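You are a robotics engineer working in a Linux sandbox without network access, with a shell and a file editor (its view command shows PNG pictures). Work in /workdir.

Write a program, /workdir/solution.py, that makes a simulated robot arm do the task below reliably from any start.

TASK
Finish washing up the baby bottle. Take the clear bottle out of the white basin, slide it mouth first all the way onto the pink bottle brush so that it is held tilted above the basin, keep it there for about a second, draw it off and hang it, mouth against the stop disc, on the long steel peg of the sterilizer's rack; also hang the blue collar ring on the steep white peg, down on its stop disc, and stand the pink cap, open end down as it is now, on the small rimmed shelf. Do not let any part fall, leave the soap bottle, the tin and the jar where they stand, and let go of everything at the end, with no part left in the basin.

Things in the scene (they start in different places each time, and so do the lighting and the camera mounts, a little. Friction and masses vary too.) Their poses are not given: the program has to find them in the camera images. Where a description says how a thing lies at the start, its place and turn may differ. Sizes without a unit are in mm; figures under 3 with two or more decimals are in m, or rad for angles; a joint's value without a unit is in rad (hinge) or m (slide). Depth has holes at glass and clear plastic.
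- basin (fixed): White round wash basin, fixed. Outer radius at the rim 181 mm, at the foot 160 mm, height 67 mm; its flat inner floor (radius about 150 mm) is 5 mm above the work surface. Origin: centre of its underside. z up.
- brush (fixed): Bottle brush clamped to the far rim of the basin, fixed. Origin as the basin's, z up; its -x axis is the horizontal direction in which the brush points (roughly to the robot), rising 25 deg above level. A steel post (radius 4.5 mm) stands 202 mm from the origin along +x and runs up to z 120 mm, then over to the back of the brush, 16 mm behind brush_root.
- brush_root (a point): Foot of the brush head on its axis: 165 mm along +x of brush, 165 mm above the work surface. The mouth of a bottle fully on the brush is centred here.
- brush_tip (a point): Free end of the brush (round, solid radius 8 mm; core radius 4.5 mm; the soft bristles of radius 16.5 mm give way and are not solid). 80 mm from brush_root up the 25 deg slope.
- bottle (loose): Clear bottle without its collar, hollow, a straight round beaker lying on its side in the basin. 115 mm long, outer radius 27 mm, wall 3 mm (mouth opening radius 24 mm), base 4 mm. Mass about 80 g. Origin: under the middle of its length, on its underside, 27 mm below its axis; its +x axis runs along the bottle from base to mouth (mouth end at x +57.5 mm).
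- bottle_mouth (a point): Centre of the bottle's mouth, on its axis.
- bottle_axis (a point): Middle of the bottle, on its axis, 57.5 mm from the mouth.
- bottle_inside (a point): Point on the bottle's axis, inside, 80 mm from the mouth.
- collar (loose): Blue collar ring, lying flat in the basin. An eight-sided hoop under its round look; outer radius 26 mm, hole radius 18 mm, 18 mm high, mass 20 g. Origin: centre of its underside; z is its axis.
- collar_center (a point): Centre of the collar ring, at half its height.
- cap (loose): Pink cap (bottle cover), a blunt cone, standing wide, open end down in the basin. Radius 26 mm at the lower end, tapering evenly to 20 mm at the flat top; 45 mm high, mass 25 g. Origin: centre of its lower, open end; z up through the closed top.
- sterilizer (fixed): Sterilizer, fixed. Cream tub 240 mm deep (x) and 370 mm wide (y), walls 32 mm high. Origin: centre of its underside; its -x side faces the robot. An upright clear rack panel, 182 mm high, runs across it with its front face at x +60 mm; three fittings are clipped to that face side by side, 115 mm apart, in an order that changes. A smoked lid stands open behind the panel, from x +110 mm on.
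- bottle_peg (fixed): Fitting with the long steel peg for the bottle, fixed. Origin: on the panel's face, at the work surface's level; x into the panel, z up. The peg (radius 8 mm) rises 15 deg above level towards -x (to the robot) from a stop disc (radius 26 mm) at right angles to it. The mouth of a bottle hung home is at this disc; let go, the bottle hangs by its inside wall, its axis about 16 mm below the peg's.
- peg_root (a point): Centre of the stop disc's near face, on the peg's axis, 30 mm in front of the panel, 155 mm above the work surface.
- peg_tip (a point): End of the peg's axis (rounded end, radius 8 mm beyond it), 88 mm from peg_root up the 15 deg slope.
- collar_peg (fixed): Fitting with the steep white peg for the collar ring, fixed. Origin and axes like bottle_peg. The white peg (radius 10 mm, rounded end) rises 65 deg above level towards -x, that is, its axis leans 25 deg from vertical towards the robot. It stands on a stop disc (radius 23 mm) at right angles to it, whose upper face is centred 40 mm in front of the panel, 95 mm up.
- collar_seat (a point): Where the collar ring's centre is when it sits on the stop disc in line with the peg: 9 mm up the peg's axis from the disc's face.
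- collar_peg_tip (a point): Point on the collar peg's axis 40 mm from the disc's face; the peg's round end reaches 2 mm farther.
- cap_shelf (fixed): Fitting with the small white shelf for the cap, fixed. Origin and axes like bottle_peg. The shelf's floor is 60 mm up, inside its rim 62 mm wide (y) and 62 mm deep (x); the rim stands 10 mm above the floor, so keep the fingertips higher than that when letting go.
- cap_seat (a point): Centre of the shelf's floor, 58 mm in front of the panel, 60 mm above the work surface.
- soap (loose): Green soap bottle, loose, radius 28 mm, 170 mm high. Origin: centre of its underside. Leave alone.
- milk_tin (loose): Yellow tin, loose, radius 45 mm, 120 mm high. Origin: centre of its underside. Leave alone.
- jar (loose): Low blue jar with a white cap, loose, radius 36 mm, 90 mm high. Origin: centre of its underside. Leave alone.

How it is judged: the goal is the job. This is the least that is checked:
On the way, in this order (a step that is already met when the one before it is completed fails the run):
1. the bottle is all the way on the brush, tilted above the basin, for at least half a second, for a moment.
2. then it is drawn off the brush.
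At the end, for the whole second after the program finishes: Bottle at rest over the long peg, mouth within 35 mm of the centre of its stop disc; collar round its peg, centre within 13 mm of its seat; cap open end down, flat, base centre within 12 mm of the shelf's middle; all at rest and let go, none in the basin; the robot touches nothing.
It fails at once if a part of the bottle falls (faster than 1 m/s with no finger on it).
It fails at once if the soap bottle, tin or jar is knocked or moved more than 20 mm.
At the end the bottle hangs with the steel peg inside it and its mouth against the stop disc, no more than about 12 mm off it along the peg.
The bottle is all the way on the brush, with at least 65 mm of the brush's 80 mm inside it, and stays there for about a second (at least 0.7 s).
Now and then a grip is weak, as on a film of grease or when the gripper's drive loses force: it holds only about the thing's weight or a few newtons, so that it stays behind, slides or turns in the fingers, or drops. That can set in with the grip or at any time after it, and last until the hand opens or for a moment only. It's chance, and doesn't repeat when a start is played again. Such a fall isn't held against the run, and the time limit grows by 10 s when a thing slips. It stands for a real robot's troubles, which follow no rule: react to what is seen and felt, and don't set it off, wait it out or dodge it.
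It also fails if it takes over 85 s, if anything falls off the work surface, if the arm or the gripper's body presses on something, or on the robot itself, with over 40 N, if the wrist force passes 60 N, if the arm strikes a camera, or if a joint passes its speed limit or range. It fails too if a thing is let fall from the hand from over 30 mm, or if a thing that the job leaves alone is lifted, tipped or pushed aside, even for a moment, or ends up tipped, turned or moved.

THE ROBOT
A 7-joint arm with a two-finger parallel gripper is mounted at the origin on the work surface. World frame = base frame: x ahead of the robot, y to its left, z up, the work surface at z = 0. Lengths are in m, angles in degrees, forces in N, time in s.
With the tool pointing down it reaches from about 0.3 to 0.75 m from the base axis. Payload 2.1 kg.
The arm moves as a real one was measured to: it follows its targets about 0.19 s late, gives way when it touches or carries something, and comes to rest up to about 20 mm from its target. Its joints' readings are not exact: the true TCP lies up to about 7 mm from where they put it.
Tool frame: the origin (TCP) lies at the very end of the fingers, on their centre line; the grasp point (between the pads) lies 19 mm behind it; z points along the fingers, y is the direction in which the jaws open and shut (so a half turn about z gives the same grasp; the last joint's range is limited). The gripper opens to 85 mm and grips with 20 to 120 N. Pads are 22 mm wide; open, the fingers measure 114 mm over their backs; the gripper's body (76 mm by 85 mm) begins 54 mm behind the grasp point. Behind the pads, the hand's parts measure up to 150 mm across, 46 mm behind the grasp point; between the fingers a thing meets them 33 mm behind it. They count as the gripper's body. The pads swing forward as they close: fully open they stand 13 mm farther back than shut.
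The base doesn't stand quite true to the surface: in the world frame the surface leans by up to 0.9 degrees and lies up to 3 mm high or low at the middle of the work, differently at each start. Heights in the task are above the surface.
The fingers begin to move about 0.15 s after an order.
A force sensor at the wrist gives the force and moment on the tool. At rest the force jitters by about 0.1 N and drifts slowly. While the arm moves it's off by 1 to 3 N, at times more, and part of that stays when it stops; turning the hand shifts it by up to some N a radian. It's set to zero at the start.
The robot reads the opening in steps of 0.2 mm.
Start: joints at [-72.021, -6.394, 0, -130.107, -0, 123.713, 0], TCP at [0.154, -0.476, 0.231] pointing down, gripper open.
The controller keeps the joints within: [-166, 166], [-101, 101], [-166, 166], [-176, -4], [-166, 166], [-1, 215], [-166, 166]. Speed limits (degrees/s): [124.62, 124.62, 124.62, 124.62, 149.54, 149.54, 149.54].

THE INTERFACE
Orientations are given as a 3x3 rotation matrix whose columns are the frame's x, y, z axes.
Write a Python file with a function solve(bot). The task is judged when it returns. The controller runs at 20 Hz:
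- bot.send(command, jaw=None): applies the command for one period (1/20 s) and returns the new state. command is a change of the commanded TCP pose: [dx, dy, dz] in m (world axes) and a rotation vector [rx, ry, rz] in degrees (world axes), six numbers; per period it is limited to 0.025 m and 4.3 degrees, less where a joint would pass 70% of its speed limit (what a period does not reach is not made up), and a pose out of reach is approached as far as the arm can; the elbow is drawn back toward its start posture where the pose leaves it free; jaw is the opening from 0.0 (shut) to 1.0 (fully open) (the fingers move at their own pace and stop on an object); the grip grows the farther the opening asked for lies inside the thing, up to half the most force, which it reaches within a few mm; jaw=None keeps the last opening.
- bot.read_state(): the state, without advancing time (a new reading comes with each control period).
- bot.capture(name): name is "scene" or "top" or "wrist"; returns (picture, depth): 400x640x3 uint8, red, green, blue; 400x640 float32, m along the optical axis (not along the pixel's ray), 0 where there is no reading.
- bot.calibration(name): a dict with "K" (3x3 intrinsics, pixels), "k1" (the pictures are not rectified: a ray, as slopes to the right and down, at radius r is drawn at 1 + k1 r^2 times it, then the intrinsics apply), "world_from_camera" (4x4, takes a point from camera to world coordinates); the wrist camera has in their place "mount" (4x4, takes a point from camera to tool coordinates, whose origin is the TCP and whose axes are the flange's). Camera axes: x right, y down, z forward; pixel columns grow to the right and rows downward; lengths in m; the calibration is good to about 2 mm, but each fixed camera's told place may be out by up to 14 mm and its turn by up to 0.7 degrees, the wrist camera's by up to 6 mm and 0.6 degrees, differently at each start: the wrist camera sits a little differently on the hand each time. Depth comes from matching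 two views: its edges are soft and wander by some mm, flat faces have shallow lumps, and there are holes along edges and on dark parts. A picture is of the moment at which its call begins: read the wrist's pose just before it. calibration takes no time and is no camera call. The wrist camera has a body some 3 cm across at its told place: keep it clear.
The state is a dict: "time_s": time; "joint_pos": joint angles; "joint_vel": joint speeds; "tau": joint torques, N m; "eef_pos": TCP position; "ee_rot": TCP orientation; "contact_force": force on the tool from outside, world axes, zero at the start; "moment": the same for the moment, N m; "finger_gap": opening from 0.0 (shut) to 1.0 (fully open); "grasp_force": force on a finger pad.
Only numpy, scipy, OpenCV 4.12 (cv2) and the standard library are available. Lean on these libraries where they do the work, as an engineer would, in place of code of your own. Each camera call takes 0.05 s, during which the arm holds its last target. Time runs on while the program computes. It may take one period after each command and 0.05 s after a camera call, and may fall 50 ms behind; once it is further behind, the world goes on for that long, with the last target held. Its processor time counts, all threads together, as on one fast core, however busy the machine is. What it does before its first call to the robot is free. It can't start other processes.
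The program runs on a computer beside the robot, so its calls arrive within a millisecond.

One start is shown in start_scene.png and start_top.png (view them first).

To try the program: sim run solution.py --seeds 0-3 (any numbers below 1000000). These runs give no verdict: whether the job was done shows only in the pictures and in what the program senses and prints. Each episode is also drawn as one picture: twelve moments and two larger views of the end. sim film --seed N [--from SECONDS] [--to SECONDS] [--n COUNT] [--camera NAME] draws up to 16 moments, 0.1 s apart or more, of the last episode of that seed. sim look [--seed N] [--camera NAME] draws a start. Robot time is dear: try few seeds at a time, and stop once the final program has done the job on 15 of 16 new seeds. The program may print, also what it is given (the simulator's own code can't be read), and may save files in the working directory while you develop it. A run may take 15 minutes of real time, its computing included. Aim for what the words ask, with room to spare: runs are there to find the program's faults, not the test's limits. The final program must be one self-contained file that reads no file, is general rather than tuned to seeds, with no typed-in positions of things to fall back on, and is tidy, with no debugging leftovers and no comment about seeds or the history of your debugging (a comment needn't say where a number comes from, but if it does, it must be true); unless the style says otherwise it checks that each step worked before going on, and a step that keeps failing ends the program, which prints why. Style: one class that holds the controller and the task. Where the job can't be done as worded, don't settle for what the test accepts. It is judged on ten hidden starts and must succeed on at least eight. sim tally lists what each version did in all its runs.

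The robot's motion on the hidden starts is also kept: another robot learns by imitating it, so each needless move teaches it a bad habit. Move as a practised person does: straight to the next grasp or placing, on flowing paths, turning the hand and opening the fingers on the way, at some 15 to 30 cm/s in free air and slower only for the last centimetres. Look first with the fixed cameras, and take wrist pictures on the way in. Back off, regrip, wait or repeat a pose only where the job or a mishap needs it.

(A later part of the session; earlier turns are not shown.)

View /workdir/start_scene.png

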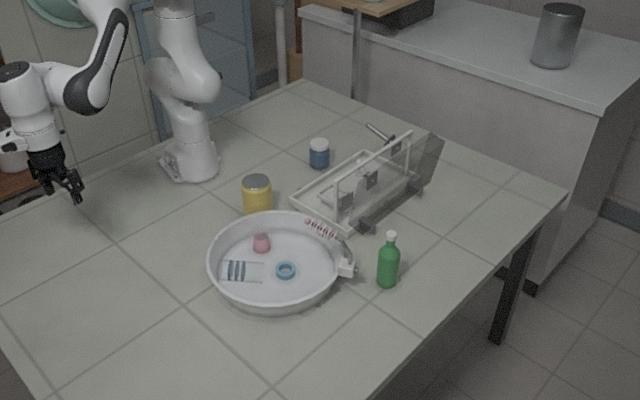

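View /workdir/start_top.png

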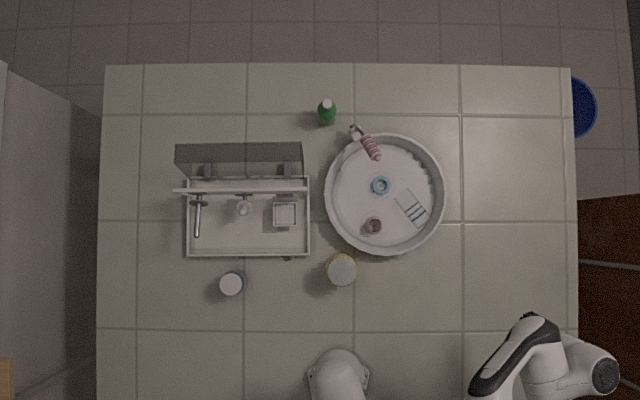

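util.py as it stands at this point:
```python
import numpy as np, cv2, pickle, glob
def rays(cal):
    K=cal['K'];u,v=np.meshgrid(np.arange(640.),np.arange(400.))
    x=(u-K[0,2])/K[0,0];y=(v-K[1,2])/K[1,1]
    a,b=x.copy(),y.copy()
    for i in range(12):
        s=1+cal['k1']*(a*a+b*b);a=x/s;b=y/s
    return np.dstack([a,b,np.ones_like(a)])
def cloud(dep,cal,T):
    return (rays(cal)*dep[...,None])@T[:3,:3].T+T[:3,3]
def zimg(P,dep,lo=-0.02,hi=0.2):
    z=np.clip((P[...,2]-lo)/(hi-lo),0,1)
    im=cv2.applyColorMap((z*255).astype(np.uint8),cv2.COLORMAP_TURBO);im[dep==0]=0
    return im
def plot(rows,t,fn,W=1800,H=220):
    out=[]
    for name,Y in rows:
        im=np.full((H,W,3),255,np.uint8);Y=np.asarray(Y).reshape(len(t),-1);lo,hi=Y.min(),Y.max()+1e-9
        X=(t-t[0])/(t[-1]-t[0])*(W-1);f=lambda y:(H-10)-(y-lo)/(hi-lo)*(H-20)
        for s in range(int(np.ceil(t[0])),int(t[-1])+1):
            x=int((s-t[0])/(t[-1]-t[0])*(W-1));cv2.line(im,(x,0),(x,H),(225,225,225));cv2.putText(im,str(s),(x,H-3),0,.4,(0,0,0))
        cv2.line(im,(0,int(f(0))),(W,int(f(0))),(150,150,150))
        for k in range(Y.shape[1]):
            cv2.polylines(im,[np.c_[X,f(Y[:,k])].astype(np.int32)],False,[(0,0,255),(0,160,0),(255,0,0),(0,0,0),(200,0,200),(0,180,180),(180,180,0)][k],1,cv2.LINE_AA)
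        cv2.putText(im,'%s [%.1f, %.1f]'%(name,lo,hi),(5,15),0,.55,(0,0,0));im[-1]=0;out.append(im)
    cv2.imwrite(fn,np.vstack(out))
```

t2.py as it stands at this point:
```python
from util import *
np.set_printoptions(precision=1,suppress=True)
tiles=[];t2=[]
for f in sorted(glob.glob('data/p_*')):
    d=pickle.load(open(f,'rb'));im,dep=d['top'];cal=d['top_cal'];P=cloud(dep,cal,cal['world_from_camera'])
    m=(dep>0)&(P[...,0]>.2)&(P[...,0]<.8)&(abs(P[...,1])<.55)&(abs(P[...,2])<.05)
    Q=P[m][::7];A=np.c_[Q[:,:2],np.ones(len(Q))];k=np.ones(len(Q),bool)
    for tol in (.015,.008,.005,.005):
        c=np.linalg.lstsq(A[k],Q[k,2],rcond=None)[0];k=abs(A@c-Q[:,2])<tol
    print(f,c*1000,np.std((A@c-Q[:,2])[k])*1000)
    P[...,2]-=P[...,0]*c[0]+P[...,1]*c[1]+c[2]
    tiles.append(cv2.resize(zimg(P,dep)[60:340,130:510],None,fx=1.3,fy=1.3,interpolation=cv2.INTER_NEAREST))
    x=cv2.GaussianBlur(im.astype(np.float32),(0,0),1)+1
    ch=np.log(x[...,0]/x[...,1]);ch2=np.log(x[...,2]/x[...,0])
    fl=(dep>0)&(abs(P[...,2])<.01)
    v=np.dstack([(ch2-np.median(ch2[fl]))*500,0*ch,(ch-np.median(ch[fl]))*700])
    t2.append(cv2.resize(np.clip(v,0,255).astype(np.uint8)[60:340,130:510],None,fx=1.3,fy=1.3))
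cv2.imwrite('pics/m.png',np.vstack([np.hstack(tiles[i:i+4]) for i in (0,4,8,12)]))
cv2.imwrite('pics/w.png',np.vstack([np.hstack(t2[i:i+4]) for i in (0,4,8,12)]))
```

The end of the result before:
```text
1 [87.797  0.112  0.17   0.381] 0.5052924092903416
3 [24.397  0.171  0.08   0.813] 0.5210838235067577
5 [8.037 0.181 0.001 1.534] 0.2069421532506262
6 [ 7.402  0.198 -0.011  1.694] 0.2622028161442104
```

```bash
cd /workdir; cat > solution.py <<'E'
"""Finish washing up the baby bottle: collar onto its peg, cap onto its shelf, bottle over the brush and onto its peg.

The top camera gives a first layout, and wrist pictures taken on the move refine it. The small parts go first, which
leaves the fingers room beside the bottle and keeps the hand away from it once it hangs.

Lengths are in m and angles in degrees. A hand pose is [x, y, z, yaw, pitch]: at yaw = pitch = 0 the tool points
down with the wrist camera on the robot's side, and positive pitch swings the fingers forward. A part's pose is
(centre, axis); the axis runs to the bottle's mouth and to the cap's closed top.
"""
from itertools import product
from types import SimpleNamespace

import cv2
import numpy as np
from scipy.optimize import least_squares
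from scipy.spatial.transform import Rotation

cv2.setNumThreads(1)

# Control and motion.
PERIOD = 0.05
LAG = 0.19
GAIN_P, GAIN_I = 0.6, 4.0
TRAVEL_SPEED, LIFT_SPEED, APPROACH_SPEED, TOUCH_SPEED = 0.26, 0.20, 0.13, 0.04
TURN_SPEED = 65.0
TOUCH_FORCE, CRASH_FORCE = 4.5, 22.0
ATTEMPTS = 4

# Hand.
FULL_GAP, WORK_GAP = 0.085, 0.072
TIP_SETBACK = 0.004          # fingertips behind the TCP when they hold a part
OPEN_SETBACK = 0.013         # the same with the hand fully open
PAD_HALF_WIDTH = 0.011

# Parts as cone sections: half length, radius at the rear end of the axis, radius at its front end.
SHAPE = {"collar": (0.009, 0.026, 0.026), "cap": (0.0225, 0.026, 0.020), "bottle": (0.0575, 0.027, 0.027)}
BOTTLE_BALANCE = -0.006      # centre of mass along the axis, from the sizes of wall and base
CAP_SIDE_DIP = -7.6          # slope of the axis of a cap that lies on its side

X, Y, Z = np.eye(3)


def direction(yaw, elevation):
    yaw, elevation = np.radians([yaw, elevation])
    return np.array([np.cos(yaw) * np.cos(elevation), np.sin(yaw) * np.cos(elevation), np.sin(elevation)])


# Fixtures. The brush is given in the basin's frame, a fitting in its own frame on the panel's face.
BASIN_FLOOR = 0.005
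BRUSH_ROOT, BRUSH_AXIS, BRUSH_LENGTH = np.array([0.165, 0, 0.165]), direction(180, 25), 0.080
PEG_ROOT, PEG_AXIS, PEG_LENGTH = np.array([-0.030, 0, 0.155]), direction(180, 15), 0.088
COLLAR_ROOT, COLLAR_AXIS = np.array([-0.040, 0, 0.095]), direction(180, 65)
CAP_SEAT = np.array([-0.058, 0, 0.060])
SLOT_PITCH = 0.115

# Slope of each part's axis at its place on the rack, and the hand pitches that leave room there.
PLACED_SLOPE = {"collar": 115.0, "cap": 90.0, "bottle": -15.0}
PLACING_PITCH = {"collar": (8, 42), "cap": (-3, 25), "bottle": (-14, 30)}


def unit(v):
    return v / np.linalg.norm(v)


def heading(v):
    return np.degrees(np.arctan2(v[1], v[0]))


def wrap(angle):
    return (angle + 180) % 360 - 180


def angle_between(a, b):
    return np.degrees(np.arccos(np.clip(a @ b, -1, 1)))


def frame(origin, rotation):
    result = np.eye(4)
    result[:3, :3], result[:3, 3] = rotation, origin
    return result


def level_frame(origin, yaw):
    return frame(origin, Rotation.from_euler("z", yaw, degrees=True).as_matrix())


def to_world(T, points):
    return points @ T[:3, :3].T + T[:3, 3]


def to_local(T, points):
    return (points - T[:3, 3]) @ T[:3, :3]


def hand_rotation(pose):
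    """Tool orientation of one hand pose or of an array of them."""
    yaw, pitch = np.radians(pose[..., 3]), np.radians(pose[..., 4])
    cy, sy, cp, sp = np.cos(yaw), np.sin(yaw), np.cos(pitch), np.sin(pitch)
    rows = [[cy * cp, sy, cy * sp], [sy * cp, -cy, sy * sp], [sp, 0 * sp, -cp]]
    return np.moveaxis(np.array(rows), (0, 1), (-2, -1))


def shifted(pose, offset):
    return pose + np.r_[offset, 0, 0]


def stroke_progress(stroke, t):
    """Share of a stroke done at time t: steady speed from start to end, ramped about both."""
    start, end, ramp, _ = stroke

    def rounded(x):
        return np.clip(x + ramp / 2, 0, ramp) ** 2 / (2 * ramp) + np.maximum(x - ramp / 2, 0)

    return (rounded(t - start) - rounded(t - end)) / (end - start)


def thin(points, count):
    return points[np.linspace(0, len(points) - 1, min(count, len(points))).astype(int)]


def disk(radius):
    return cv2.getStructuringElement(cv2.MORPH_ELLIPSE, (2 * radius + 1,) * 2)


# Signed distances from points p (n x 3) to the shapes in the scene.
def corner_distance(a, b):
    return np.hypot(np.maximum(a, 0), np.maximum(b, 0)) + np.minimum(np.maximum(a, b), 0)


def box_distance(p, low, high):
    d = np.maximum(low - p, p - high)
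    return corner_distance(corner_distance(d[:, 0], d[:, 1]), d[:, 2])


def axial_radial(p, origin, axis):
    p = p - origin
    along = p @ axis
    return along, np.sqrt(np.maximum(np.einsum("ij,ij->i", p, p) - along ** 2, 0))


def rod_distance(p, root, axis, length, radius):
    along, across = axial_radial(p, root, axis)
    return np.hypot(along - np.clip(along, 0, length), across) - radius


def cone_distance(p, centre, axis, half, rear, front):
    along, across = axial_radial(p, centre, axis)
    return corner_distance(across - np.interp(along, [-half, half], [rear, front]), np.abs(along) - half)


def basin_distance(p):
    """Basin wall and brush head."""
    wall = corner_distance(np.abs(np.hypot(p[:, 0], p[:, 1]) - 0.1575 - 0.285 * p[:, 2]) - 0.0043, p[:, 2] - 0.067)
    bristles = cone_distance(p, BRUSH_ROOT + 0.035 * BRUSH_AXIS, BRUSH_AXIS, 0.035, 0.0165, 0.0165)
    return np.minimum.reduce([wall, bristles, rod_distance(p, BRUSH_ROOT, BRUSH_AXIS, BRUSH_LENGTH, 0.008)])


def basin_and_floor_distance(p):
    return np.minimum(basin_distance(p), p[:, 2] - BASIN_FLOOR * (np.hypot(p[:, 0], p[:, 1]) < 0.16))


def fitting_distance(p, name):
    if name == "bottle":
        return np.minimum(rod_distance(p, PEG_ROOT, PEG_AXIS, PEG_LENGTH, 0.008),
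                          cone_distance(p, PEG_ROOT - 0.003 * PEG_AXIS, PEG_AXIS, 0.003, 0.026, 0.026))
    if name == "collar":
        return np.minimum(rod_distance(p, COLLAR_ROOT, COLLAR_AXIS, 0.032, 0.010),
                          cone_distance(p, COLLAR_ROOT - 0.003 * COLLAR_AXIS, COLLAR_AXIS, 0.003, 0.023, 0.023))
    square = np.abs(p[:, :2] - CAP_SEAT[:2]).max(axis=1)
    return np.minimum(corner_distance(np.abs(square - 0.0325) - 0.0015, np.abs(p[:, 2] - 0.062) - 0.008),
                      box_distance(p, [-0.092, -0.034, 0.052], [0, 0.034, 0.060]))


def rack_distance(p, slots):
    """Tub, panel frame and fittings; the rack's origin is under the middle of the panel's face."""
    tub = np.maximum(np.abs(p[:, 0] + 0.060) - 0.120, np.abs(p[:, 1]) - 0.185)
    border = np.maximum(np.abs(p[:, 1]) - 0.180, p[:, 2] - 0.182)
    shapes = [corner_distance(tub, p[:, 2] - 0.011), corner_distance(np.abs(tub + 0.004) - 0.004, p[:, 2] - 0.032),
              corner_distance(np.abs(border + 0.005) - 0.005, np.abs(p[:, 0] - 0.004) - 0.005)]
    return np.minimum.reduce(shapes + [fitting_distance(p - y * Y, name) for name, y in slots.items()])


class BottleWasher:
    """The controller and the task. A step that fails raises RuntimeError with the reason."""

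    def __init__(self, bot):
        self.bot = bot
        self.state = bot.read_state()
        self.lenses = {name: self.prepare_lens(name) for name in ("top", "wrist")}
        self.mount = self.lenses["wrist"]["mount"].copy()
        self.top_camera = self.lenses["top"]["world_from_camera"].copy()

        self.basin = self.rack = None
        self.slots, self.parts, self.bystanders = {}, {}, []
        self.layout_checked = self.brushed = False
        self.held = None                     # name, centre and axis in the tool frame, finger gap

        self.origin = self.measured_pose()   # the reference pose is origin plus the strokes' progress
        self.strokes, self.clock = [], 0.0
        self.lanes = []                      # (from, until, exit): when the only way out is straight to exit
        self.trail = [(self.state["time_s"], self.origin)]
        self.commanded = self.state["eef_pos"], Rotation.from_matrix(self.state["ee_rot"])
        self.trim = np.zeros(6)
        self.opening = FULL_GAP

    # ------------------------------------------------------------------ task

    def run(self):
        try:
            self.calibrate_mount()
            self.survey()
            for name in ("collar", "cap", "bottle"):
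                self.put_away(name)
            self.follow()
            print("Done: the bottle is brushed, and bottle, collar and cap are on the rack.")
        except RuntimeError as reason:
            print(f"Stopped: {reason}.")

    def put_away(self, name):
        mishap = None
        for _ in range(ATTEMPTS):
            try:
                if mishap:
                    self.recover(name)
                self.pick(name)
                while not self.fits_rack(name, self.held_slope()):
                    self.set_down()
                    self.pick(name)
                if name == "bottle" and not self.brushed:
                    self.brush()
                self.place(name)
                return
            except RuntimeError as reason:
                mishap = reason
                print(f"{self.state['time_s']:.1f} s, {name}: {reason}")
                self.halt()
        raise RuntimeError(f"the {name} is not put away after {ATTEMPTS} attempts ({mishap})")

    def pick(self, name):
        yaw, pitch = self.choose_grasp(name)
        first_heading = heading(self.parts[name][1])
        lying = abs(self.parts[name][1][2]) < 0.9

        def goal():
            turn = wrap(heading(self.parts[name][1]) - first_heading) if lying else 0
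            return self.grasp_pose(name, yaw + turn, pitch)

        self.opening = WORK_GAP
        back = -hand_rotation(goal())[:, 2]
        times = self.route(goal(), 0.055 * back, 0.010, ignore=name)
        seen = False
        for number, moment in enumerate((times.arrive - 0.30, times.approach + 0.05, times.slow - 0.15)):
            self.follow(moment)
            view = self.look()
            if number == 0:
                self.update_basin(view)
            seen = self.update_part(view, name) or seen
            self.steer(goal())
        if not seen:
            raise RuntimeError("it is not where it was last seen")
        if self.follow(touch=back, force=2 * TOUCH_FORCE) and self.gap_to(goal()) > 0.006:
            raise RuntimeError("the fingers met something on the way down")
        self.grip(name)

        self.depart(0.045 * back, APPROACH_SPEED)

    def grip(self, name):
        self.opening = 0.0
        gaps = []
        while len(gaps) < 5 or (gaps[-2] - gaps[-1] > 0.0005 and len(gaps) < 30):
            self.step()
            gaps.append(self.finger_gap())
        if not 0.036 < gaps[-1] < 0.062:
            raise RuntimeError("the fingers did not close on it")
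        centre, axis = self.parts[name]
        tool = self.tool_frame()
        flat = np.array([1, 0, 1])
        self.held = SimpleNamespace(name=name, centre=to_local(tool, centre) * flat,
                                    axis=unit(axis @ tool[:3, :3] * flat), gap=gaps[-1])

    def brush(self):
        axis = self.basin[:3, :3] @ BRUSH_AXIS

        def goal():
            return self.carrying_pose(to_world(self.basin, BRUSH_ROOT) + SHAPE["bottle"][0] * axis, -axis,
                                      heading(-axis))

        stroke = (BRUSH_LENGTH + 0.022) * axis
        times = self.route(goal(), stroke, 0.012)
        for moment in (times.leave + 0.1, times.approach - 0.1):
            self.follow(moment)
            self.check_hold(self.look())
            self.steer(goal())
        if self.follow(touch=axis, force=2 * TOUCH_FORCE) and self.gap_to(goal()) > 0.006:
            raise RuntimeError("it caught on the brush")
        self.follow(self.clock + 0.5)
        self.check_hold(self.look())
        if self.gap_to(goal()) > 0.010:
            raise RuntimeError("it is not all the way on the brush")
        self.follow(self.clock + 0.35)
        self.brushed = True
        self.depart(stroke, APPROACH_SPEED)

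    def place(self, name):
        def goal():
            centre, axis, out = self.seat(name)
            return self.carrying_pose(centre - 0.002 * out, axis, heading(self.rack[:3, 0]))

        out = self.seat(name)[2]
        run_in = {"collar": 0.060, "cap": 0.050, "bottle": PEG_LENGTH + 0.028}[name] * out
        times = self.route(goal(), run_in, 0.016)
        self.follow(times.leave + 0.1)
        self.check_hold(self.look())
        last = times.approach + (0.0 if name == "bottle" else 0.1)
        for moment in (times.arrive - 0.45, times.arrive - 0.05, last):
            self.follow(moment)
            view = self.look()
            self.update_rack(view, name)
            self.check_hold(view)
            self.steer(goal())
        self.follow(touch=out, force=TOUCH_FORCE)
        if self.gap_to(goal()) > 0.0075:
            raise RuntimeError("it stopped short of its seat")
        self.release()
        self.confirm(name)

    def release(self):
        """Open the fingers and start to draw them back."""
        held, self.held = self.held, None
        tool = self.tool_frame()
        self.parts[held.name] = to_world(tool, held.centre), tool[:3, :3] @ held.axis
        self.opening = WORK_GAP
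        for _ in range(20):
            self.step()
            if self.finger_gap() > held.gap + 0.008:
                break
        else:
            raise RuntimeError("the fingers did not open")
        self.depart(-0.055 * tool[:3, 2], APPROACH_SPEED)

    def confirm(self, name):
        """Check, while the hand leaves, that the part has stayed in its place."""
        self.follow(self.clock + 0.35)
        view = self.look()
        centre, axis, out = self.seat(name)
        found = self.fit_part(view, name, centre, axis, self.rack[:3, :3], [0.01, 0.01, 0.004, 5, 10, 5])
        if found is None:
            raise RuntimeError("it is not seen in its place")
        self.parts[name] = found.centre, found.axis
        miss = found.centre - centre
        if miss @ out > 0.009 or np.linalg.norm(miss) > 0.016 or angle_between(found.axis, axis) > 14:
            raise RuntimeError("it does not sit right in its place")

    def seat(self, name):
        """Centre and axis of a part as it is let go on the rack, and the direction in which it would come off."""
        half = SHAPE[name][0]
        if name == "bottle":
            centre, axis, out = PEG_ROOT + half * PEG_AXIS + 0.012 * direction(180, -75), -PEG_AXIS, PEG_AXIS
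        elif name == "collar":
            centre, axis, out = COLLAR_ROOT + half * COLLAR_AXIS + 0.002 * direction(180, -25), COLLAR_AXIS, COLLAR_AXIS
        else:
            centre, axis, out = CAP_SEAT + half * Z, Z, Z
        rotation = self.rack[:3, :3]
        return to_world(self.rack, centre + self.slots[name] * Y), rotation @ axis, rotation @ out

    # -------------------------------------------------------------- recovery

    def recover(self, name):
        raise RuntimeError("no recovery")

    def set_down(self):
        raise RuntimeError("no set down")

    # -------------------------------------------------------------- planning

    def held_slope(self):
        """Slope that the held part's axis has when the hand's pitch is zero."""
        return np.degrees(np.arctan2(-self.held.axis[2], self.held.axis[0]))

    @staticmethod
    def fits_rack(name, slope_in_hand):
        low, high = PLACING_PITCH[name]
        return low <= wrap(PLACED_SLOPE[name] - slope_in_hand) <= high

    def carrying_pose(self, centre, axis, yaw):
        """Hand pose that brings the held part to a centre and axis."""
        slope = np.degrees(np.arctan2(axis[2], axis @ direction(yaw, 0)))
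        pose = np.r_[centre, yaw, wrap(slope - self.held_slope())]
        return shifted(pose, -hand_rotation(pose) @ self.held.centre)

    def grasp_pose(self, name, yaw, pitch):
        centre, axis = self.parts[name]
        pose = np.r_[centre, yaw, pitch]
        if name == "bottle":
            pose, beyond = shifted(pose, BOTTLE_BALANCE * axis), 0.012
        elif abs(axis[2]) < 0.9:
            beyond = 0.008
        else:
            beyond = 0.005 if name == "collar" else 0.0065
        return shifted(pose, (beyond + TIP_SETBACK) * hand_rotation(pose)[:, 2])

    def choose_grasp(self, name):
        """Yaw and pitch that leave the hand room, suit the way on, and need little turning."""
        centre, axis = self.parts[name]
        bearing, now = heading(centre), self.goal_pose()[3]
        onward = heading((self.basin if name == "bottle" else self.rack)[:3, 0])
        if name == "bottle":
            options = [(heading(axis), pitch) for pitch in (5, 10, 15, 20)]
        else:
            options = [(bearing + turn, 0) for turn in range(-120, 121, 10)]
        poses = np.array([self.grasp_pose(name, bearing + wrap(yaw - bearing), pitch) for yaw, pitch in options])
        above = poses - np.pad(0.05 * hand_rotation(poses)[:, :, 2], ((0, 0), (0, 2)))
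        room = np.minimum(self.clearance(poses, name), self.clearance(above, name))
        cost = -8000 * np.minimum(room, 0.020) + np.abs(poses[:, 3] - now) + 1.3 * np.abs(poses[:, 3] - onward)
        cost += 8000 * np.maximum(0.26 - self.wrist_reach(poses), 0)
        if name == "bottle":
            cost += 2 * np.abs(poses[:, 4] - 20)
        return poses[np.argmin(cost), 3:]

    @staticmethod
    def wrist_reach(poses):
        """Distance from the shoulder to the middle of the wrist, which the elbow's range limits."""
        along = hand_rotation(poses)[:, :, 2]
        outward = poses[:, :3] * [1, 1, 0]
        outward -= along * np.sum(outward * along, axis=1, keepdims=True)
        outward /= np.linalg.norm(outward, axis=1, keepdims=True)
        return np.linalg.norm(poses[:, :3] - 0.280 * along - 0.088 * outward - 0.333 * Z, axis=1)

    def hand_spheres(self):
        """Rows of x, y, z, radius in the tool frame that cover the hand, wrist, camera and any held part."""
        half = (self.held.gap if self.held else WORK_GAP) / 2
        spheres = [[0, 0, -0.105, 0.043], [0, 0, -0.145, 0.043], [0, 0, -0.200, 0.048], [0.05, 0.05, -0.200, 0.040],
                   [0, 0, -0.270, 0.060], [*self.mount[:3, 3], 0.025], [-0.055, -0.010, -0.160, 0.025]]
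        for side in (1, -1):
            spheres += [[0, side * (half + 0.005), -0.016, 0.011], [0, side * (half + 0.006), -0.034, 0.012],
                        [0, side * (0.8 * half + 0.020), -0.055, 0.017], [0, side * (half / 2 + 0.035), -0.072, 0.019],
                        [0, side * 0.035, -0.095, 0.025]]
        if self.held:
            length, radius, _ = SHAPE[self.held.name]
            reach = max(length - 0.018, 0)
            spheres += [[*(self.held.centre + along * self.held.axis), radius + 0.003]
                        for along in np.linspace(-reach, reach, 1 + round(reach / 0.012))]
        return np.array(spheres)

    def clearance(self, poses, ignore=None):
        """For each hand pose, the distance to the nearest thing."""
        spheres = self.hand_spheres()
        points = poses[:, None, :3] + spheres[:, :3] @ hand_rotation(poses).transpose(0, 2, 1)
        p = points.reshape(-1, 3)
        at_basin, at_rack = to_local(self.basin, p), to_local(self.rack, p)
        distances = [basin_distance(at_basin), box_distance(at_basin, [0.17, -0.02, 0], [0.225, 0.02, 0.165]),
                     rack_distance(at_rack, self.slots), box_distance(at_rack, [0, -0.185, 0], [0.11, 0.185, 0.185]),
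                     box_distance(at_rack, [0.05, -0.185, 0], [0.13, 0.185, 0.23])]
        distances += [cone_distance(p, foot, Z, height, radius, radius) for foot, height, radius in self.bystanders]
        distances += [cone_distance(p, *pose, *SHAPE[name]) for name, pose in self.parts.items() if name != ignore]
        room = np.minimum.reduce(distances).reshape(points.shape[:2])
        bulky = spheres[:, 2] < -0.05
        room[:, bulky] = np.minimum(room[:, bulky], points[:, bulky, 2] - BASIN_FLOOR)
        return (room - spheres[:, 3]).min(axis=1)

    def route(self, goal, run_in, slow_length, ignore=None):
        """Plan the lowest clear arc to goal + run_in, then a straight run to the goal with a slow end.

        Returns the times at which the hand leaves, arrives overhead, starts the run-in and slows down.
        """
        ignore = self.held.name if self.held else ignore
        start, entry = self.goal_pose(), shifted(goal, run_in)
        leave = max([self.clock + 0.1] + [stroke[1] for stroke in self.strokes])
        ends = self.clearance(np.array([start, entry]), ignore)
        wanted = min(0.025, ends.min() - 0.004)
        toward_base = -unit(np.r_[start[:2] + entry[:2], 0])
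        lowest = max(start[2], entry[2])
        best = None
        for rise, (late, swing) in product((0, 0.03, 0.06, 0.09, 0.12, 0.15, 0.19), ((0.5, 0), (1, 0), (1, 0.05))):
            strokes, times = self.arc(start, entry, leave, lowest + rise, late, swing * toward_base)
            moments = np.linspace(leave, times.approach, 26)
            path = start + sum(np.outer(stroke_progress(stroke, moments), stroke[3]) for stroke in strokes)
            room = self.clearance(path, ignore).min()
            if best is None or room > best[0] + 0.002 or room >= wanted:
                best = room, strokes, times
            if room >= wanted:
                break
        _, strokes, times = best
        length = np.linalg.norm(run_in)
        times.slow = times.approach + (length - slow_length) / APPROACH_SPEED
        self.strokes += strokes + [
            (times.approach, times.slow, 0.4, np.r_[-run_in * (1 - slow_length / length), 0, 0]),
            (times.slow, times.slow + slow_length / TOUCH_SPEED, 0.2, np.r_[-run_in * slow_length / length, 0, 0])]
        self.lanes.append((times.approach, np.inf, entry[:3]))
        return times

    @staticmethod
    def arc(start, end, leave, height, late, swing):
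        """Overlapping strokes up, across and down; late delays the way across, swing bows it sideways."""
        up = np.r_[swing + (height - start[2]) * Z, 0, 0]
        down = np.r_[(end[2] - height) * Z - swing, 0, 0]
        across = end - start - up - down
        rising, falling = (max(np.linalg.norm(move) / LIFT_SPEED, 0.01) for move in (up, down))
        crossing = max(np.linalg.norm(across[:3]) / TRAVEL_SPEED, np.linalg.norm(across[3:]) / TURN_SPEED, 0.1)
        begin = leave + max(0.2, late * rising)
        approach = begin + crossing + max(0.2, late * falling)
        strokes = [(leave, leave + rising, 0.4, up), (begin, begin + crossing, 0.6, across),
                   (approach - falling, approach, 0.4, down)]
        return strokes, SimpleNamespace(leave=leave, arrive=begin + crossing, approach=approach)

    # --------------------------------------------------------------- control

    def tool_frame(self):
        return frame(self.state["eef_pos"], self.state["ee_rot"])

    def finger_gap(self):
        return self.state["finger_gap"] * FULL_GAP

    def measured_pose(self):
        rotation, bearing = self.state["ee_rot"], heading(self.state["eef_pos"])
        yaw = bearing + wrap(heading(rotation[:, 1]) + 90 - bearing)
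        return np.r_[self.state["eef_pos"], yaw, np.degrees(np.arctan2(rotation[2, 0], -rotation[2, 2]))]

    def gap_to(self, pose):
        return np.linalg.norm(pose[:3] - self.state["eef_pos"])

    def goal_pose(self):
        return self.origin + sum(stroke[3] for stroke in self.strokes)

    def reference(self):
        return self.origin + sum(stroke_progress(stroke, self.clock) * stroke[3] for stroke in self.strokes)

    def depart(self, offset, speed):
        """Start a straight move out; whatever is planned next flows on from it."""
        begin = self.clock + 0.15
        end = begin + np.linalg.norm(offset) / speed
        self.lanes = [(-np.inf, end, self.goal_pose()[:3] + offset)]
        self.strokes.append((begin, end, 0.3, np.r_[offset, 0, 0]))

    def steer(self, goal):
        """Bend the motion under way so that it ends at a corrected goal."""
        change = goal - self.goal_pose()
        duration = max(np.linalg.norm(change[:3]) / 0.08, np.linalg.norm(change[3:]) / 30, 0.1)
        self.strokes.append((self.clock + 0.1, self.clock + 0.1 + duration, 0.2, change))
        self.lanes = [(begin, end, point + change[:3] * (end == np.inf)) for begin, end, point in self.lanes]

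    def halt(self):
        """Drop the planned motion and stay where the hand is."""
        self.lanes = [(-np.inf, np.inf, point) for begin, end, point in self.lanes if begin <= self.clock <= end + LAG]
        self.origin, self.strokes = self.measured_pose(), []
        self.trail = [(self.state["time_s"], self.origin)]

    def follow(self, until=None, touch=None, force=None):
        """Move on to a time on the plan's clock, or until the hand is at the plan's end.

        With touch, stop and return True as soon as the force along that direction has grown by force.
        """
        if until is None:
            until = max([self.clock] + [end + ramp / 2 for _, end, ramp, _ in self.strokes]) + LAG / 2
        forces = [self.state["contact_force"]]
        while self.clock < until - PERIOD / 2:
            self.step()
            forces.append(self.state["contact_force"])
            if self.held and self.finger_gap() < self.held.gap - 0.005:
                raise RuntimeError("it slipped in the fingers")
            if np.linalg.norm(forces[-1]) > CRASH_FORCE:
                raise RuntimeError("the hand ran into something")
            if touch is not None and (forces[-1] - np.median(forces[:8], axis=0)) @ touch > force:
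                self.halt()
                return True
        return False

    def step(self):
        """One control period: send the reference, trimmed by how far the arm is from where it should be by now."""
        self.state = self.bot.read_state()
        now = self.state["time_s"]
        self.clock += min(now - self.trail[-1][0], PERIOD) + PERIOD
        for stroke in [s for s in self.strokes if s[1] + s[2] / 2 <= self.clock]:
            self.origin = self.origin + stroke[3]
        self.strokes = [s for s in self.strokes if s[1] + s[2] / 2 > self.clock]

        times, poses = zip(*self.trail)
        moments = now + PERIOD / 2 - LAG + np.linspace(-0.14, 0.14, 5)
        due = np.array([np.interp(moments, times, values).mean() for values in np.transpose(poses)])
        error = np.r_[due[:3] - self.state["eef_pos"],
                      Rotation.from_matrix(hand_rotation(due) @ self.state["ee_rot"].T).as_rotvec()]
        self.trim += GAIN_I * PERIOD * np.clip(error, -np.repeat([0.008, 0.04], 3), np.repeat([0.008, 0.04], 3))
        correction = self.trim + GAIN_P * error

        pose = self.reference()
        position, rotation = self.commanded
        move = pose[:3] + correction[:3] - position
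        turn = (Rotation.from_rotvec(correction[3:]) * Rotation.from_matrix(hand_rotation(pose))
                * rotation.inv()).as_rotvec(degrees=True)
        move *= 0.021 / max(np.linalg.norm(move), 0.021)
        turn *= 4.0 / max(np.linalg.norm(turn), 4.0)
        self.commanded = position + move, Rotation.from_rotvec(turn, degrees=True) * rotation
        self.state = self.bot.send(np.r_[move, turn], jaw=self.opening / FULL_GAP)
        self.trail = self.trail[-12:] + [(self.state["time_s"], pose)]

    # --------------------------------------------------------------- cameras

    def prepare_lens(self, name):
        lens = dict(self.bot.calibration(name))
        pixels = np.mgrid[0:640, 0:400].T.astype(np.float32)
        drawn = ((pixels - lens["K"][:2, 2]) / np.diag(lens["K"])[:2]).astype(np.float32)
        slopes = drawn
        for _ in range(5):
            slopes = drawn / (1 + lens["k1"] * (slopes[..., :1] ** 2 + slopes[..., 1:] ** 2))
        lens["rays"] = np.dstack([slopes, np.ones((400, 640))]).astype(np.float32)
        return lens

    def look(self, camera="wrist"):
        self.state = self.bot.read_state()
        tool = self.tool_frame()
        picture, depth = self.bot.capture(camera)
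        view = SimpleNamespace(picture=picture, depth=depth, lens=self.lenses[camera], tool=tool,
                               camera=tool @ self.mount if camera == "wrist" else self.top_camera)
        view.points = self.cloud(view, np.s_[::2, ::2])
        spread = cv2.morphologyEx(depth, cv2.MORPH_GRADIENT, np.ones((3, 3), np.uint8))[::2, ::2]
        usable = (depth[::2, ::2] > 0) & (spread < 0.035 * depth[::2, ::2])
        if camera == "wrist":
            usable &= (view.points - tool[:3, 3]) @ tool[:3, 2] > 0.025
        view.surface = view.points[usable]
        return view

    @staticmethod
    def cloud(view, window):
        return cv2.transform(view.lens["rays"][window] * view.depth[window][..., None], view.camera[:3])

    @staticmethod
    def project(lens, camera, points):
        seen = to_local(camera, points)
        slopes = seen[:, :2] / np.maximum(seen[:, 2:], 0.01)
        slopes = slopes * (1 + lens["k1"] * np.sum(slopes ** 2, axis=1, keepdims=True))
        return slopes * np.diag(lens["K"])[:2] + lens["K"][:2, 2]

    def calibrate_mount(self):
        """Shift the wrist camera's told place until the open fingertips are drawn where they are seen."""
        view = self.look()
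        grey = cv2.GaussianBlur(cv2.cvtColor(view.picture, cv2.COLOR_RGB2GRAY).astype(np.float32), (0, 0), 0.8)
        rightward, downward = cv2.Sobel(grey, -1, 1, 0), cv2.Sobel(grey, -1, 0, 1)
        near = (view.depth > 0) & (view.depth < 0.2)

        def peak(values):
            i = np.clip(values.argmax(), 1, len(values) - 2)
            before, top, after = values[i - 1:i + 2]
            return i + np.clip(0.5 * (before - after) / (before - 2 * top + after - 1e-6), -1, 1)

        def tip_edge(side, shift):
            ends = np.array([[x, side * FULL_GAP / 2, -OPEN_SETBACK] for x in (-PAD_HALF_WIDTH, PAD_HALF_WIDTH)])
            return self.project(view.lens, self.mount, ends - shift)

        edges = {}
        for side in (1, -1):
            u, v = tip_edge(side, 0)[0].astype(int)
            top = v - 30 + np.argmax(near[v - 30:v + 60, u - 45:u + 45].sum(axis=1) > 6)
            columns = u - 45 + np.flatnonzero(near[top + 14:top + 24, u - 45:u + 45].any(axis=0))
            if not len(columns):
                raise RuntimeError("the wrist camera does not see the fingertips")
            inner = columns.max() if side > 0 else columns.min()
            inner = inner - 9 + peak(side * rightward[top + 14:top + 24, inner - 9:inner + 10].mean(axis=0))
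            column = round(inner - 6 * side)
            edges[side] = inner, top + 18.5, top - 9 + peak(-downward[top - 9:top + 10, column - 2:column + 3].mean(1))

        def misfit(shift):
            result = []
            for side, (inner, row, top) in edges.items():
                us, vs = tip_edge(side, shift).T
                result += [np.interp(row, vs, us) - inner, vs[0] - top]
            return result

        shift = least_squares(misfit, np.zeros(3), x_scale=0.001).x
        if np.abs(shift).max() < 0.012:
            self.mount[:3, 3] += shift

    # -------------------------------------------------------------- fixtures

    def survey(self):
        """First layout of everything, from the top camera."""
        view = self.look("top")
        points = view.points[view.depth[::2, ::2] > 0]
        reach = np.hypot(points[:, 0], points[:, 1])
        table = thin(points[(points[:, 0] > 0.2) & (reach < 0.8) & (np.abs(points[:, 2]) < 0.05)], 2000)
        basis = np.c_[table[:, :2], np.ones(len(table))]
        plane = least_squares(lambda c: basis @ c - table[:, 2], np.zeros(3), loss="cauchy", f_scale=0.004).x
        levelling = Rotation.from_rotvec([-plane[1], plane[0], 0]).as_matrix()
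        view.camera = self.top_camera = frame(-plane[2] * Z, levelling) @ self.top_camera

        points = self.cloud(view, np.s_[:, :])[view.depth > 0]
        points = points[(points[:, 0] > 0.15) & (points[:, 0] < 0.95) & (np.abs(points[:, 1]) < 0.65)
                        & (points[:, 2] > 0.02) & (points[:, 2] < 0.25)].astype(float)
        points = points[np.linalg.norm(points[:, :2] - self.state["eef_pos"][:2], axis=1) > 0.12]
        self.find_basin(points)
        points = points[np.linalg.norm(points[:, :2] - self.basin[:2, 3], axis=1) > 0.195]
        self.find_rack(points)
        self.find_bystanders(points)
        for name in SHAPE:
            spots = [spot for spot in self.find_spots(view, name)
                     if np.linalg.norm(spot[:2] - self.basin[:2, 3]) < 0.16]
            found = self.fit_resting(view, name, spots[0], BASIN_FLOOR, upright=True) if spots else None
            if found is None:
                raise RuntimeError(f"the {name} is not seen in the basin")
            self.parts[name] = found.centre, found.axis

    @staticmethod
    def plan_view(points, cell):
        """Occupancy grid of points seen from above, and the coordinates of its first cell."""
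        low = points[:, :2].min(axis=0) - 4 * cell
        cells = np.round((points[:, :2] - low) / cell).astype(int)
        grid = np.zeros(cells.max(axis=0) + 5, np.uint8)
        grid[tuple(cells.T)] = 1
        return grid, low, cells

    def find_basin(self, points):
        cell = 0.006
        grid, low, _ = self.plan_view(points[(points[:, 2] > 0.04) & (points[:, 2] < 0.075)], cell)
        ring = np.abs(np.hypot(*np.mgrid[-32:33, -32:33]) * cell - 0.174) < 0.007
        votes = cv2.filter2D(grid.astype(np.float32), -1, ring.astype(np.float32) / ring.sum(),
                             borderType=cv2.BORDER_CONSTANT)
        centre = low + cell * np.array(np.unravel_index(votes.argmax(), votes.shape))
        head = points[(points[:, 2] > 0.15) & (np.linalg.norm(points[:, :2] - centre, axis=1) < 0.17)]
        if votes.max() < 0.35 or len(head) < 20:
            raise RuntimeError("the basin and its brush are not seen")
        guess = level_frame(np.r_[centre, 0], heading(np.median(head[:, :2], axis=0) - centre))
        self.basin = self.register(points, guess, basin_distance, 0.012, [0.01, 0.01, 0, 0, 0, 3])

    def find_rack(self, points):
        high = points[(points[:, 2] > 0.16) & (points[:, 2] < 0.195)]
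        lines = []
        for yaw in range(-60, 61):
            counts, edges = np.histogram(high @ direction(yaw, 0), 250, (0, 1))
            counts = np.convolve(counts, np.ones(3), "same")
            lines.append((counts.max(), yaw, edges[counts.argmax()] + 0.002))
        count, yaw, offset = max(lines)
        if count < 100:
            raise RuntimeError("the sterilizer's rack is not seen")
        along = np.sort(high[np.abs(high @ direction(yaw, 0) - offset) < 0.010] @ direction(yaw + 90, 0))
        along = along[np.abs(along - np.median(along)) < 0.23]
        middle = np.mean(np.percentile(along, [2, 98]))
        guess = level_frame((offset - 0.004) * direction(yaw, 0) + middle * direction(yaw + 90, 0), yaw)

        local = to_local(guess, points)
        front = local[np.abs(local[:, 0] + 0.065) < 0.035]
        heights = {y: np.percentile(np.r_[0, front[np.abs(front[:, 1] - y) < 0.035, 2]], 85)
                   for y in (-SLOT_PITCH, 0, SLOT_PITCH)}
        self.slots = dict(zip(("cap", "collar", "bottle"), sorted(heights, key=heights.get)))
        self.rack = self.register(points, guess, lambda p: rack_distance(p, self.slots), 0.015,
                                  [0.01, 0.01, 0, 0, 0, 2])

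    def find_bystanders(self, points):
        """Whatever else stands on the table, as upright cylinders."""
        at_rack = to_local(self.rack, points)
        points = points[(points[:, 2] > 0.05) & (box_distance(at_rack, [-0.18, -0.185, 0], [0.13, 0.185, 0.3]) > 0.012)]
        if not len(points):
            return
        grid, _, cells = self.plan_view(points, 0.008)
        count, labels = cv2.connectedComponents(grid)
        for label in range(1, count):
            blob = points[labels[tuple(cells.T)] == label]
            if len(blob) > 60:
                middle, radius = cv2.minEnclosingCircle(blob[:, :2].astype(np.float32) * 1000)
                self.bystanders.append((np.r_[middle, 0] / 1000, blob[:, 2].max(), radius / 1000 + 0.005))

    @staticmethod
    def nudge(slack, values):
        """Shift and rotation from fit values, in units of the slack's nonzero entries (3 lengths, 3 angles)."""
        change = np.array(slack, float)
        change[change != 0] *= values
        return change[:3], cv2.Rodrigues(np.radians(change[3:]))[0]

    def register(self, points, guess, distance, gate, slack):
        """Frame, near the guess, in which the points within gate of a shape lie on it."""
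        local = to_local(guess, thin(points, 5000))
        local = local[np.abs(distance(local)) < gate]
        if len(local) < 40:
            return guess
        raised = local[:, 2] > 0.02
        local = np.vstack([thin(local[raised], 500), thin(local[~raised], 150)])

        def misfit(values):
            shift, rotation = self.nudge(slack, values)
            return np.r_[distance((local - shift) @ rotation) / (gate / 5), values]

        values = least_squares(misfit, np.zeros(np.count_nonzero(slack)), loss="cauchy", max_nfev=7, xtol=0.01,
                               ftol=0.002).x
        return guess @ frame(*self.nudge(slack, values))

    def update_basin(self, view):
        before = self.basin
        if not self.layout_checked:
            raised = view.surface[view.surface[:, 2] > 0.03]
            self.basin = self.register(raised, self.basin, basin_distance, 0.04, [0.03, 0.03, 0.005, 0, 0, 0])
        self.basin = self.register(view.surface, self.basin, basin_and_floor_distance, 0.010,
                                   [0.005, 0.005, 0.005, 0.5, 0.5, 1])
        if not self.layout_checked:
            # What the top camera had wrong about the basin, it has wrong about everything.
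            shift = self.basin[:3, 3] - before[:3, 3]
            self.rack, self.top_camera = (frame(shift, np.eye(3)) @ T for T in (self.rack, self.top_camera))
            self.parts = {name: (centre + shift, axis) for name, (centre, axis) in self.parts.items()}
            self.bystanders = [(foot + shift, height, radius) for foot, height, radius in self.bystanders]
            self.layout_checked = True

    def update_rack(self, view, name):
        """Fit the whole rack, then shift it to suit the one fitting that matters now."""
        self.rack = self.register(view.surface, self.rack, lambda p: rack_distance(p, self.slots), 0.015,
                                  [0.01, 0.01, 0.005, 0, 0, 0.7])
        slot = self.slots[name] * Y
        nearby = view.surface[np.abs(to_local(self.rack, view.surface)[:, 1] - slot[1]) < 0.045]
        self.rack = self.register(nearby[nearby[:, 2] > 0.04], self.rack, lambda p: fitting_distance(p - slot, name),
                                  0.006, [0.003, 0.003, 0.003, 0, 0, 0])

    # ----------------------------------------------------------------- parts

    @staticmethod
    def tint(picture, name):
        """How much pinker (cap) or bluer (collar, the bottle's marks) than most of the picture each pixel is."""
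        red, green, blue = cv2.split(cv2.GaussianBlur(picture, (0, 0), 0.8).astype(np.float32) + 15)
        tint = np.log(red / green if name == "cap" else blue / red)
        return tint - np.median(tint[::4, ::4])

    def part_mask(self, view, name, window):
        """Pixels that look like the part: its colour, or for the clear bottle a wide hole in the depth."""
        if name == "bottle":
            holes = (view.depth[window] == 0).astype(np.uint8)
            return holes & cv2.dilate(cv2.morphologyEx(holes, cv2.MORPH_OPEN, disk(4)), disk(1))
        tint = self.tint(view.picture[window], name)
        level = np.percentile(tint[tint > 0.08], 70) if np.any(tint > 0.08) else 1.0
        return (tint > max(level / 2, 0.06)).astype(np.uint8)

    def find_spots(self, view, name):
        """Places, the largest patch first, where something that looks like the part lies low on the table."""
        mask = self.part_mask(view, name, np.s_[:, :])
        if name != "bottle":
            high = (self.cloud(view, np.s_[:, :])[..., 2] > 0.075) & (view.depth > 0)
            mask &= 1 - cv2.dilate(high.astype(np.uint8), disk(3))
        _, _, stats, middles = cv2.connectedComponentsWithStats(mask)
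        spots = []
        for area, (u, v) in sorted(zip(stats[1:, cv2.CC_STAT_AREA], middles[1:].tolist()), reverse=True):
            ray = view.camera[:3, :3] @ view.lens["rays"][round(v), round(u)]
            distance = (0.025 - view.camera[2, 3]) / ray[2]
            if distance > 0 and area * (distance / view.lens["K"][0, 0]) ** 2 > 0.0005:
                spots.append(view.camera[:3, 3] + distance * ray)
        return spots

    def fit_resting(self, view, name, spot, floor, upright=False):
        """Best fit among the ways in which the part can lie at a spot."""
        half, radius, _ = SHAPE[name]
        if name == "bottle":
            guesses = [(radius, direction(yaw, 0)) for yaw in (0, 60, 120)]
        else:
            guesses = [(half, Z)]
        fits = [self.fit_part(view, name, np.r_[spot[:2], floor + height], axis, np.eye(3),
                              [0.02, 0.02, 0, 0, 0, 40 if axis[2] == 0 else 0]) for height, axis in guesses]
        best = min(filter(None, fits), key=lambda fit: fit.misfit, default=None)
        if best and name == "bottle":
            best.axis = self.toward_mouth(view, best.centre, best.axis)
        return best

    def toward_mouth(self, view, centre, axis):
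        """The bottle's blue marks are in the half next to its base."""
        along = np.linspace(-0.04, 0.04, 41)
        pixels = self.project(view.lens, view.camera, centre + np.outer(along, axis)).astype(np.float32)
        tint = cv2.blur(self.tint(view.picture, "bottle"), (5, 5))
        marks = cv2.remap(tint, pixels[None], None, cv2.INTER_LINEAR)[0]
        return -axis if marks @ along > 0 else axis

    def update_part(self, view, name):
        centre, axis = self.parts[name]
        around = view.surface[np.abs(np.linalg.norm(view.surface[:, :2] - centre[:2], axis=1) - 0.045) < 0.012]
        if len(around) > 100:
            half, radius, _ = SHAPE[name]
            centre = np.r_[centre[:2], np.percentile(around[:, 2], 35) + (radius if name == "bottle" else half)]
        found = self.fit_part(view, name, centre, axis, np.eye(3), [0.02, 0.02, 0, 0, 0, 10 if name == "bottle" else 0])
        if found:
            self.parts[name] = found.centre, found.axis
        return found is not None

    def check_hold(self, view):
        """Measure how the part sits between the fingers."""
        held, tool = self.held, view.tool
        found = self.fit_part(view, held.name, to_world(tool, held.centre), tool[:3, :3] @ held.axis, tool[:3, :3],
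                              [0.01, 0, 0.01, 0, 10, 0])
        if found is None:
            raise RuntimeError("it is not seen between the fingers")
        held.centre, held.axis = to_local(tool, found.centre), found.axis @ tool[:3, :3]

    def silhouette(self, view, name, centre, axis):
        """Corners of the part's convex outline in the picture."""
        half, rear, front = SHAPE[name]
        first = unit(np.cross(axis, Y if abs(axis[1]) < 0.7 else X))
        turns = np.linspace(0, 2 * np.pi, 40, endpoint=False)
        circle = np.outer(np.cos(turns), first) + np.outer(np.sin(turns), np.cross(axis, first))
        rims = np.vstack([centre - half * axis + rear * circle, centre + half * axis + front * circle])
        pixels = self.project(view.lens, view.camera, rims)
        return pixels[cv2.convexHull(pixels.astype(np.float32), returnPoints=False)[:, 0]]

    @staticmethod
    def outside(polygon, pixels):
        """Signed distance of pixels from the nearest side of a convex polygon."""
        sides = np.roll(polygon, -1, axis=0) - polygon
        normals = sides[:, ::-1] * [1, -1] / (np.linalg.norm(sides, axis=1, keepdims=True) + 1e-9)
        return (pixels @ normals.T - np.sum(polygon * normals, axis=1)).max(axis=1)

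    def observe(self, view, name, centre, axis):
        """Unhidden outline pixels and surface points of the part expected at a pose, or None."""
        distance = to_local(view.camera, centre)[2]
        outline = self.silhouette(view, name, centre, axis)
        margin = 0.04 * view.lens["K"][0, 0] / max(distance, 0.3)
        low = np.clip(outline.min(axis=0) - margin, 0, [640, 400]).astype(int)
        high = np.clip(outline.max(axis=0) + margin, 0, [640, 400]).astype(int)
        if distance < 0.05 or np.any(high - low < 12):
            return None
        window = np.s_[low[1]:high[1], low[0]:high[0]]
        depth, points = view.depth[window], self.cloud(view, window)
        in_hand = cv2.transform(points, np.linalg.inv(view.tool)[:3])
        hand = (in_hand[..., 2] < 0.002) & ((np.abs(in_hand[..., 1]) > self.finger_gap() / 2 - 0.003)
                                            | (in_hand[..., 2] < -0.055)) & (depth < 0.2)
        hidden = ((depth > 0) & (hand | (depth < distance - np.hypot(*SHAPE[name][:2]) - 0.015))).astype(np.uint8)
        hidden[[0, -1]] = hidden[:, [0, -1]] = 1
        hidden = cv2.dilate(hidden, disk(2 if distance > 1 else 5))

        _, labels = cv2.connectedComponents(self.part_mask(view, name, window) & (1 - hidden))
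        expected = cv2.fillConvexPoly(np.zeros_like(hidden), np.round(outline - low).astype(np.int32), 1)
        overlap = np.bincount(labels[expected > 0], minlength=2)[1:]
        if overlap.max() < max(0.15 * np.count_nonzero(expected & (1 - hidden)), 25):
            return None
        mask = (labels == 1 + overlap.argmax()).astype(np.uint8)
        border = max(cv2.findContours(mask, cv2.RETR_EXTERNAL, cv2.CHAIN_APPROX_NONE)[0], key=len)[:, 0]
        border = border[cv2.dilate(hidden, disk(2))[border[:, 1], border[:, 0]] == 0]
        if len(border) < 20:
            return None
        solid = (cv2.erode(mask, disk(2)) > 0) & (depth > 0) & (distance < 1)
        surface = points[solid]
        surface = surface[cone_distance(surface, centre, axis, *SHAPE[name]) < 0.025]
        return thin(border, 70) + low, thin(surface, 70), distance / view.lens["K"][0, 0]

    def fit_part(self, view, name, centre, axis, basis, slack):
        """Pose, near the expected one, that suits the part's outline and depth; slack is along and about basis."""
        seen = self.observe(view, name, centre, axis)
        if seen is None:
            return None
        border, surface, pixel_size = seen

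        def pose(values):
            shift, rotation = self.nudge(slack, values)
            return centre + basis @ shift, basis @ rotation @ basis.T @ axis

        def errors(values):
            at = pose(values)
            depth_error = cone_distance(surface, *at, *SHAPE[name])
            return np.r_[(self.outside(self.silhouette(view, name, *at), border) + 0.5) * pixel_size, depth_error]

        noise = max(0.001, 0.7 * pixel_size)
        values = np.zeros(np.count_nonzero(slack))
        for loss in ("soft_l1", "cauchy"):
            values = least_squares(lambda v: np.r_[errors(v) / noise, v], values, loss=loss, max_nfev=8, xtol=0.01,
                                   ftol=0.005).x
        misfit = np.mean(np.minimum(np.abs(errors(values)) / noise, 3))
        if misfit > 1.8:
            return None
        centre, axis = pose(values)
        return SimpleNamespace(centre=centre, axis=axis, misfit=misfit)


def solve(bot):
    BottleWasher(bot).run()
E
cat > off.py <<'E'
from util import *
import solution as S, time
np.set_printoptions(precision=1,suppress=True,linewidth=170)
class Bot:
    def __init__(s,d,state): s.d=d;s.s=state;s.pic={n:d[n] for n in ('top','wrist')}
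    def read_state(s): return s.s
    def calibration(s,n): return s.d[n+'_cal']
    def capture(s,n): return s.pic[n]
def draw(w,view):
    im=view.picture[...,::-1].copy();pr=lambda P:w.project(view.lens,view.camera,np.atleast_2d(P))
    def pl(uv,c,cl=False): cv2.polylines(im,[np.round(np.clip(uv,-2000,2000)*16).astype(np.int32)],cl,c,1,cv2.LINE_AA,4)
    for n,(c,a) in w.parts.items():
        if w.held and w.held.name==n: c,a=S.to_world(view.tool,w.held.centre),view.tool[:3,:3]@w.held.axis
        pl(w.silhouette(view,n,c,a),(0,255,0),True);pl(pr([c,c+a*.06]),(0,255,255))
    t=np.linspace(0,6.29,50);ci=np.c_[np.cos(t),np.sin(t),0*t]
    pl(pr(S.to_world(w.basin,ci*.181+[0,0,.067])),(0,0,255));pl(pr(S.to_world(w.basin,np.array([S.BRUSH_ROOT,S.BRUSH_ROOT+S.BRUSH_AXIS*.08]))),(255,0,0))
    for n,P in (('bottle',[S.PEG_ROOT,S.PEG_ROOT+S.PEG_AXIS*.088]),('collar',[S.COLLAR_ROOT,S.COLLAR_ROOT+S.COLLAR_AXIS*.04]),('cap',S.CAP_SEAT+np.array([[1,1,0],[1,-1,0],[-1,-1,0],[-1,1,0],[1,1,0]])*.0325+[0,0,.01])):
        pl(pr(S.to_world(w.rack,np.array(P)+w.slots[n]*S.Y)),(0,0,255))
    for f,h,r in w.bystanders: pl(pr(f+ci*r+[0,0,h]),(255,0,255))
    return im
if __name__=='__main__':
  T=[]
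  for f in sorted(glob.glob('data/p_*')):
    d=pickle.load(open(f,'rb'));t0=time.process_time();w=S.BottleWasher(Bot(d,d['state']));t1=time.process_time();w.calibrate_mount();t2=time.process_time();w.survey();t3=time.process_time()
    print(f,'%.3f %.3f %.3f'%(t1-t0,t2-t1,t3-t2),w.basin[:2,3]*1000,round(S.heading(w.basin[:3,0])),w.rack[:2,3]*1000,round(S.heading(w.rack[:3,0])),round(S.heading(w.parts['bottle'][1])),len(w.bystanders),end=' ')
    for n in ('collar','cap','bottle'):
        g=w.choose_grasp(n);p=w.grasp_pose(n,*g)[None];print(g,'%.0f %.2f'%(w.clearance(p,n)[0]*1000,w.wrist_reach(p)[0]),end=' | ');keep=w.parts[n];w.parts[n]=w.seat(n)[:2];d[n]=keep
    print()
    for n in S.SHAPE:w.parts[n]=d[n]
    T.append(cv2.resize(draw(w,w.look('top'))[60:340,130:510],None,fx=1.3,fy=1.3))
  cv2.imwrite('pics/m.png',np.vstack([np.hstack(T[i:i+4]) for i in (0,4,8,12)]))
E
OMP_NUM_THREADS=1 OPENBLAS_NUM_THREADS=1 python3 off.py
```

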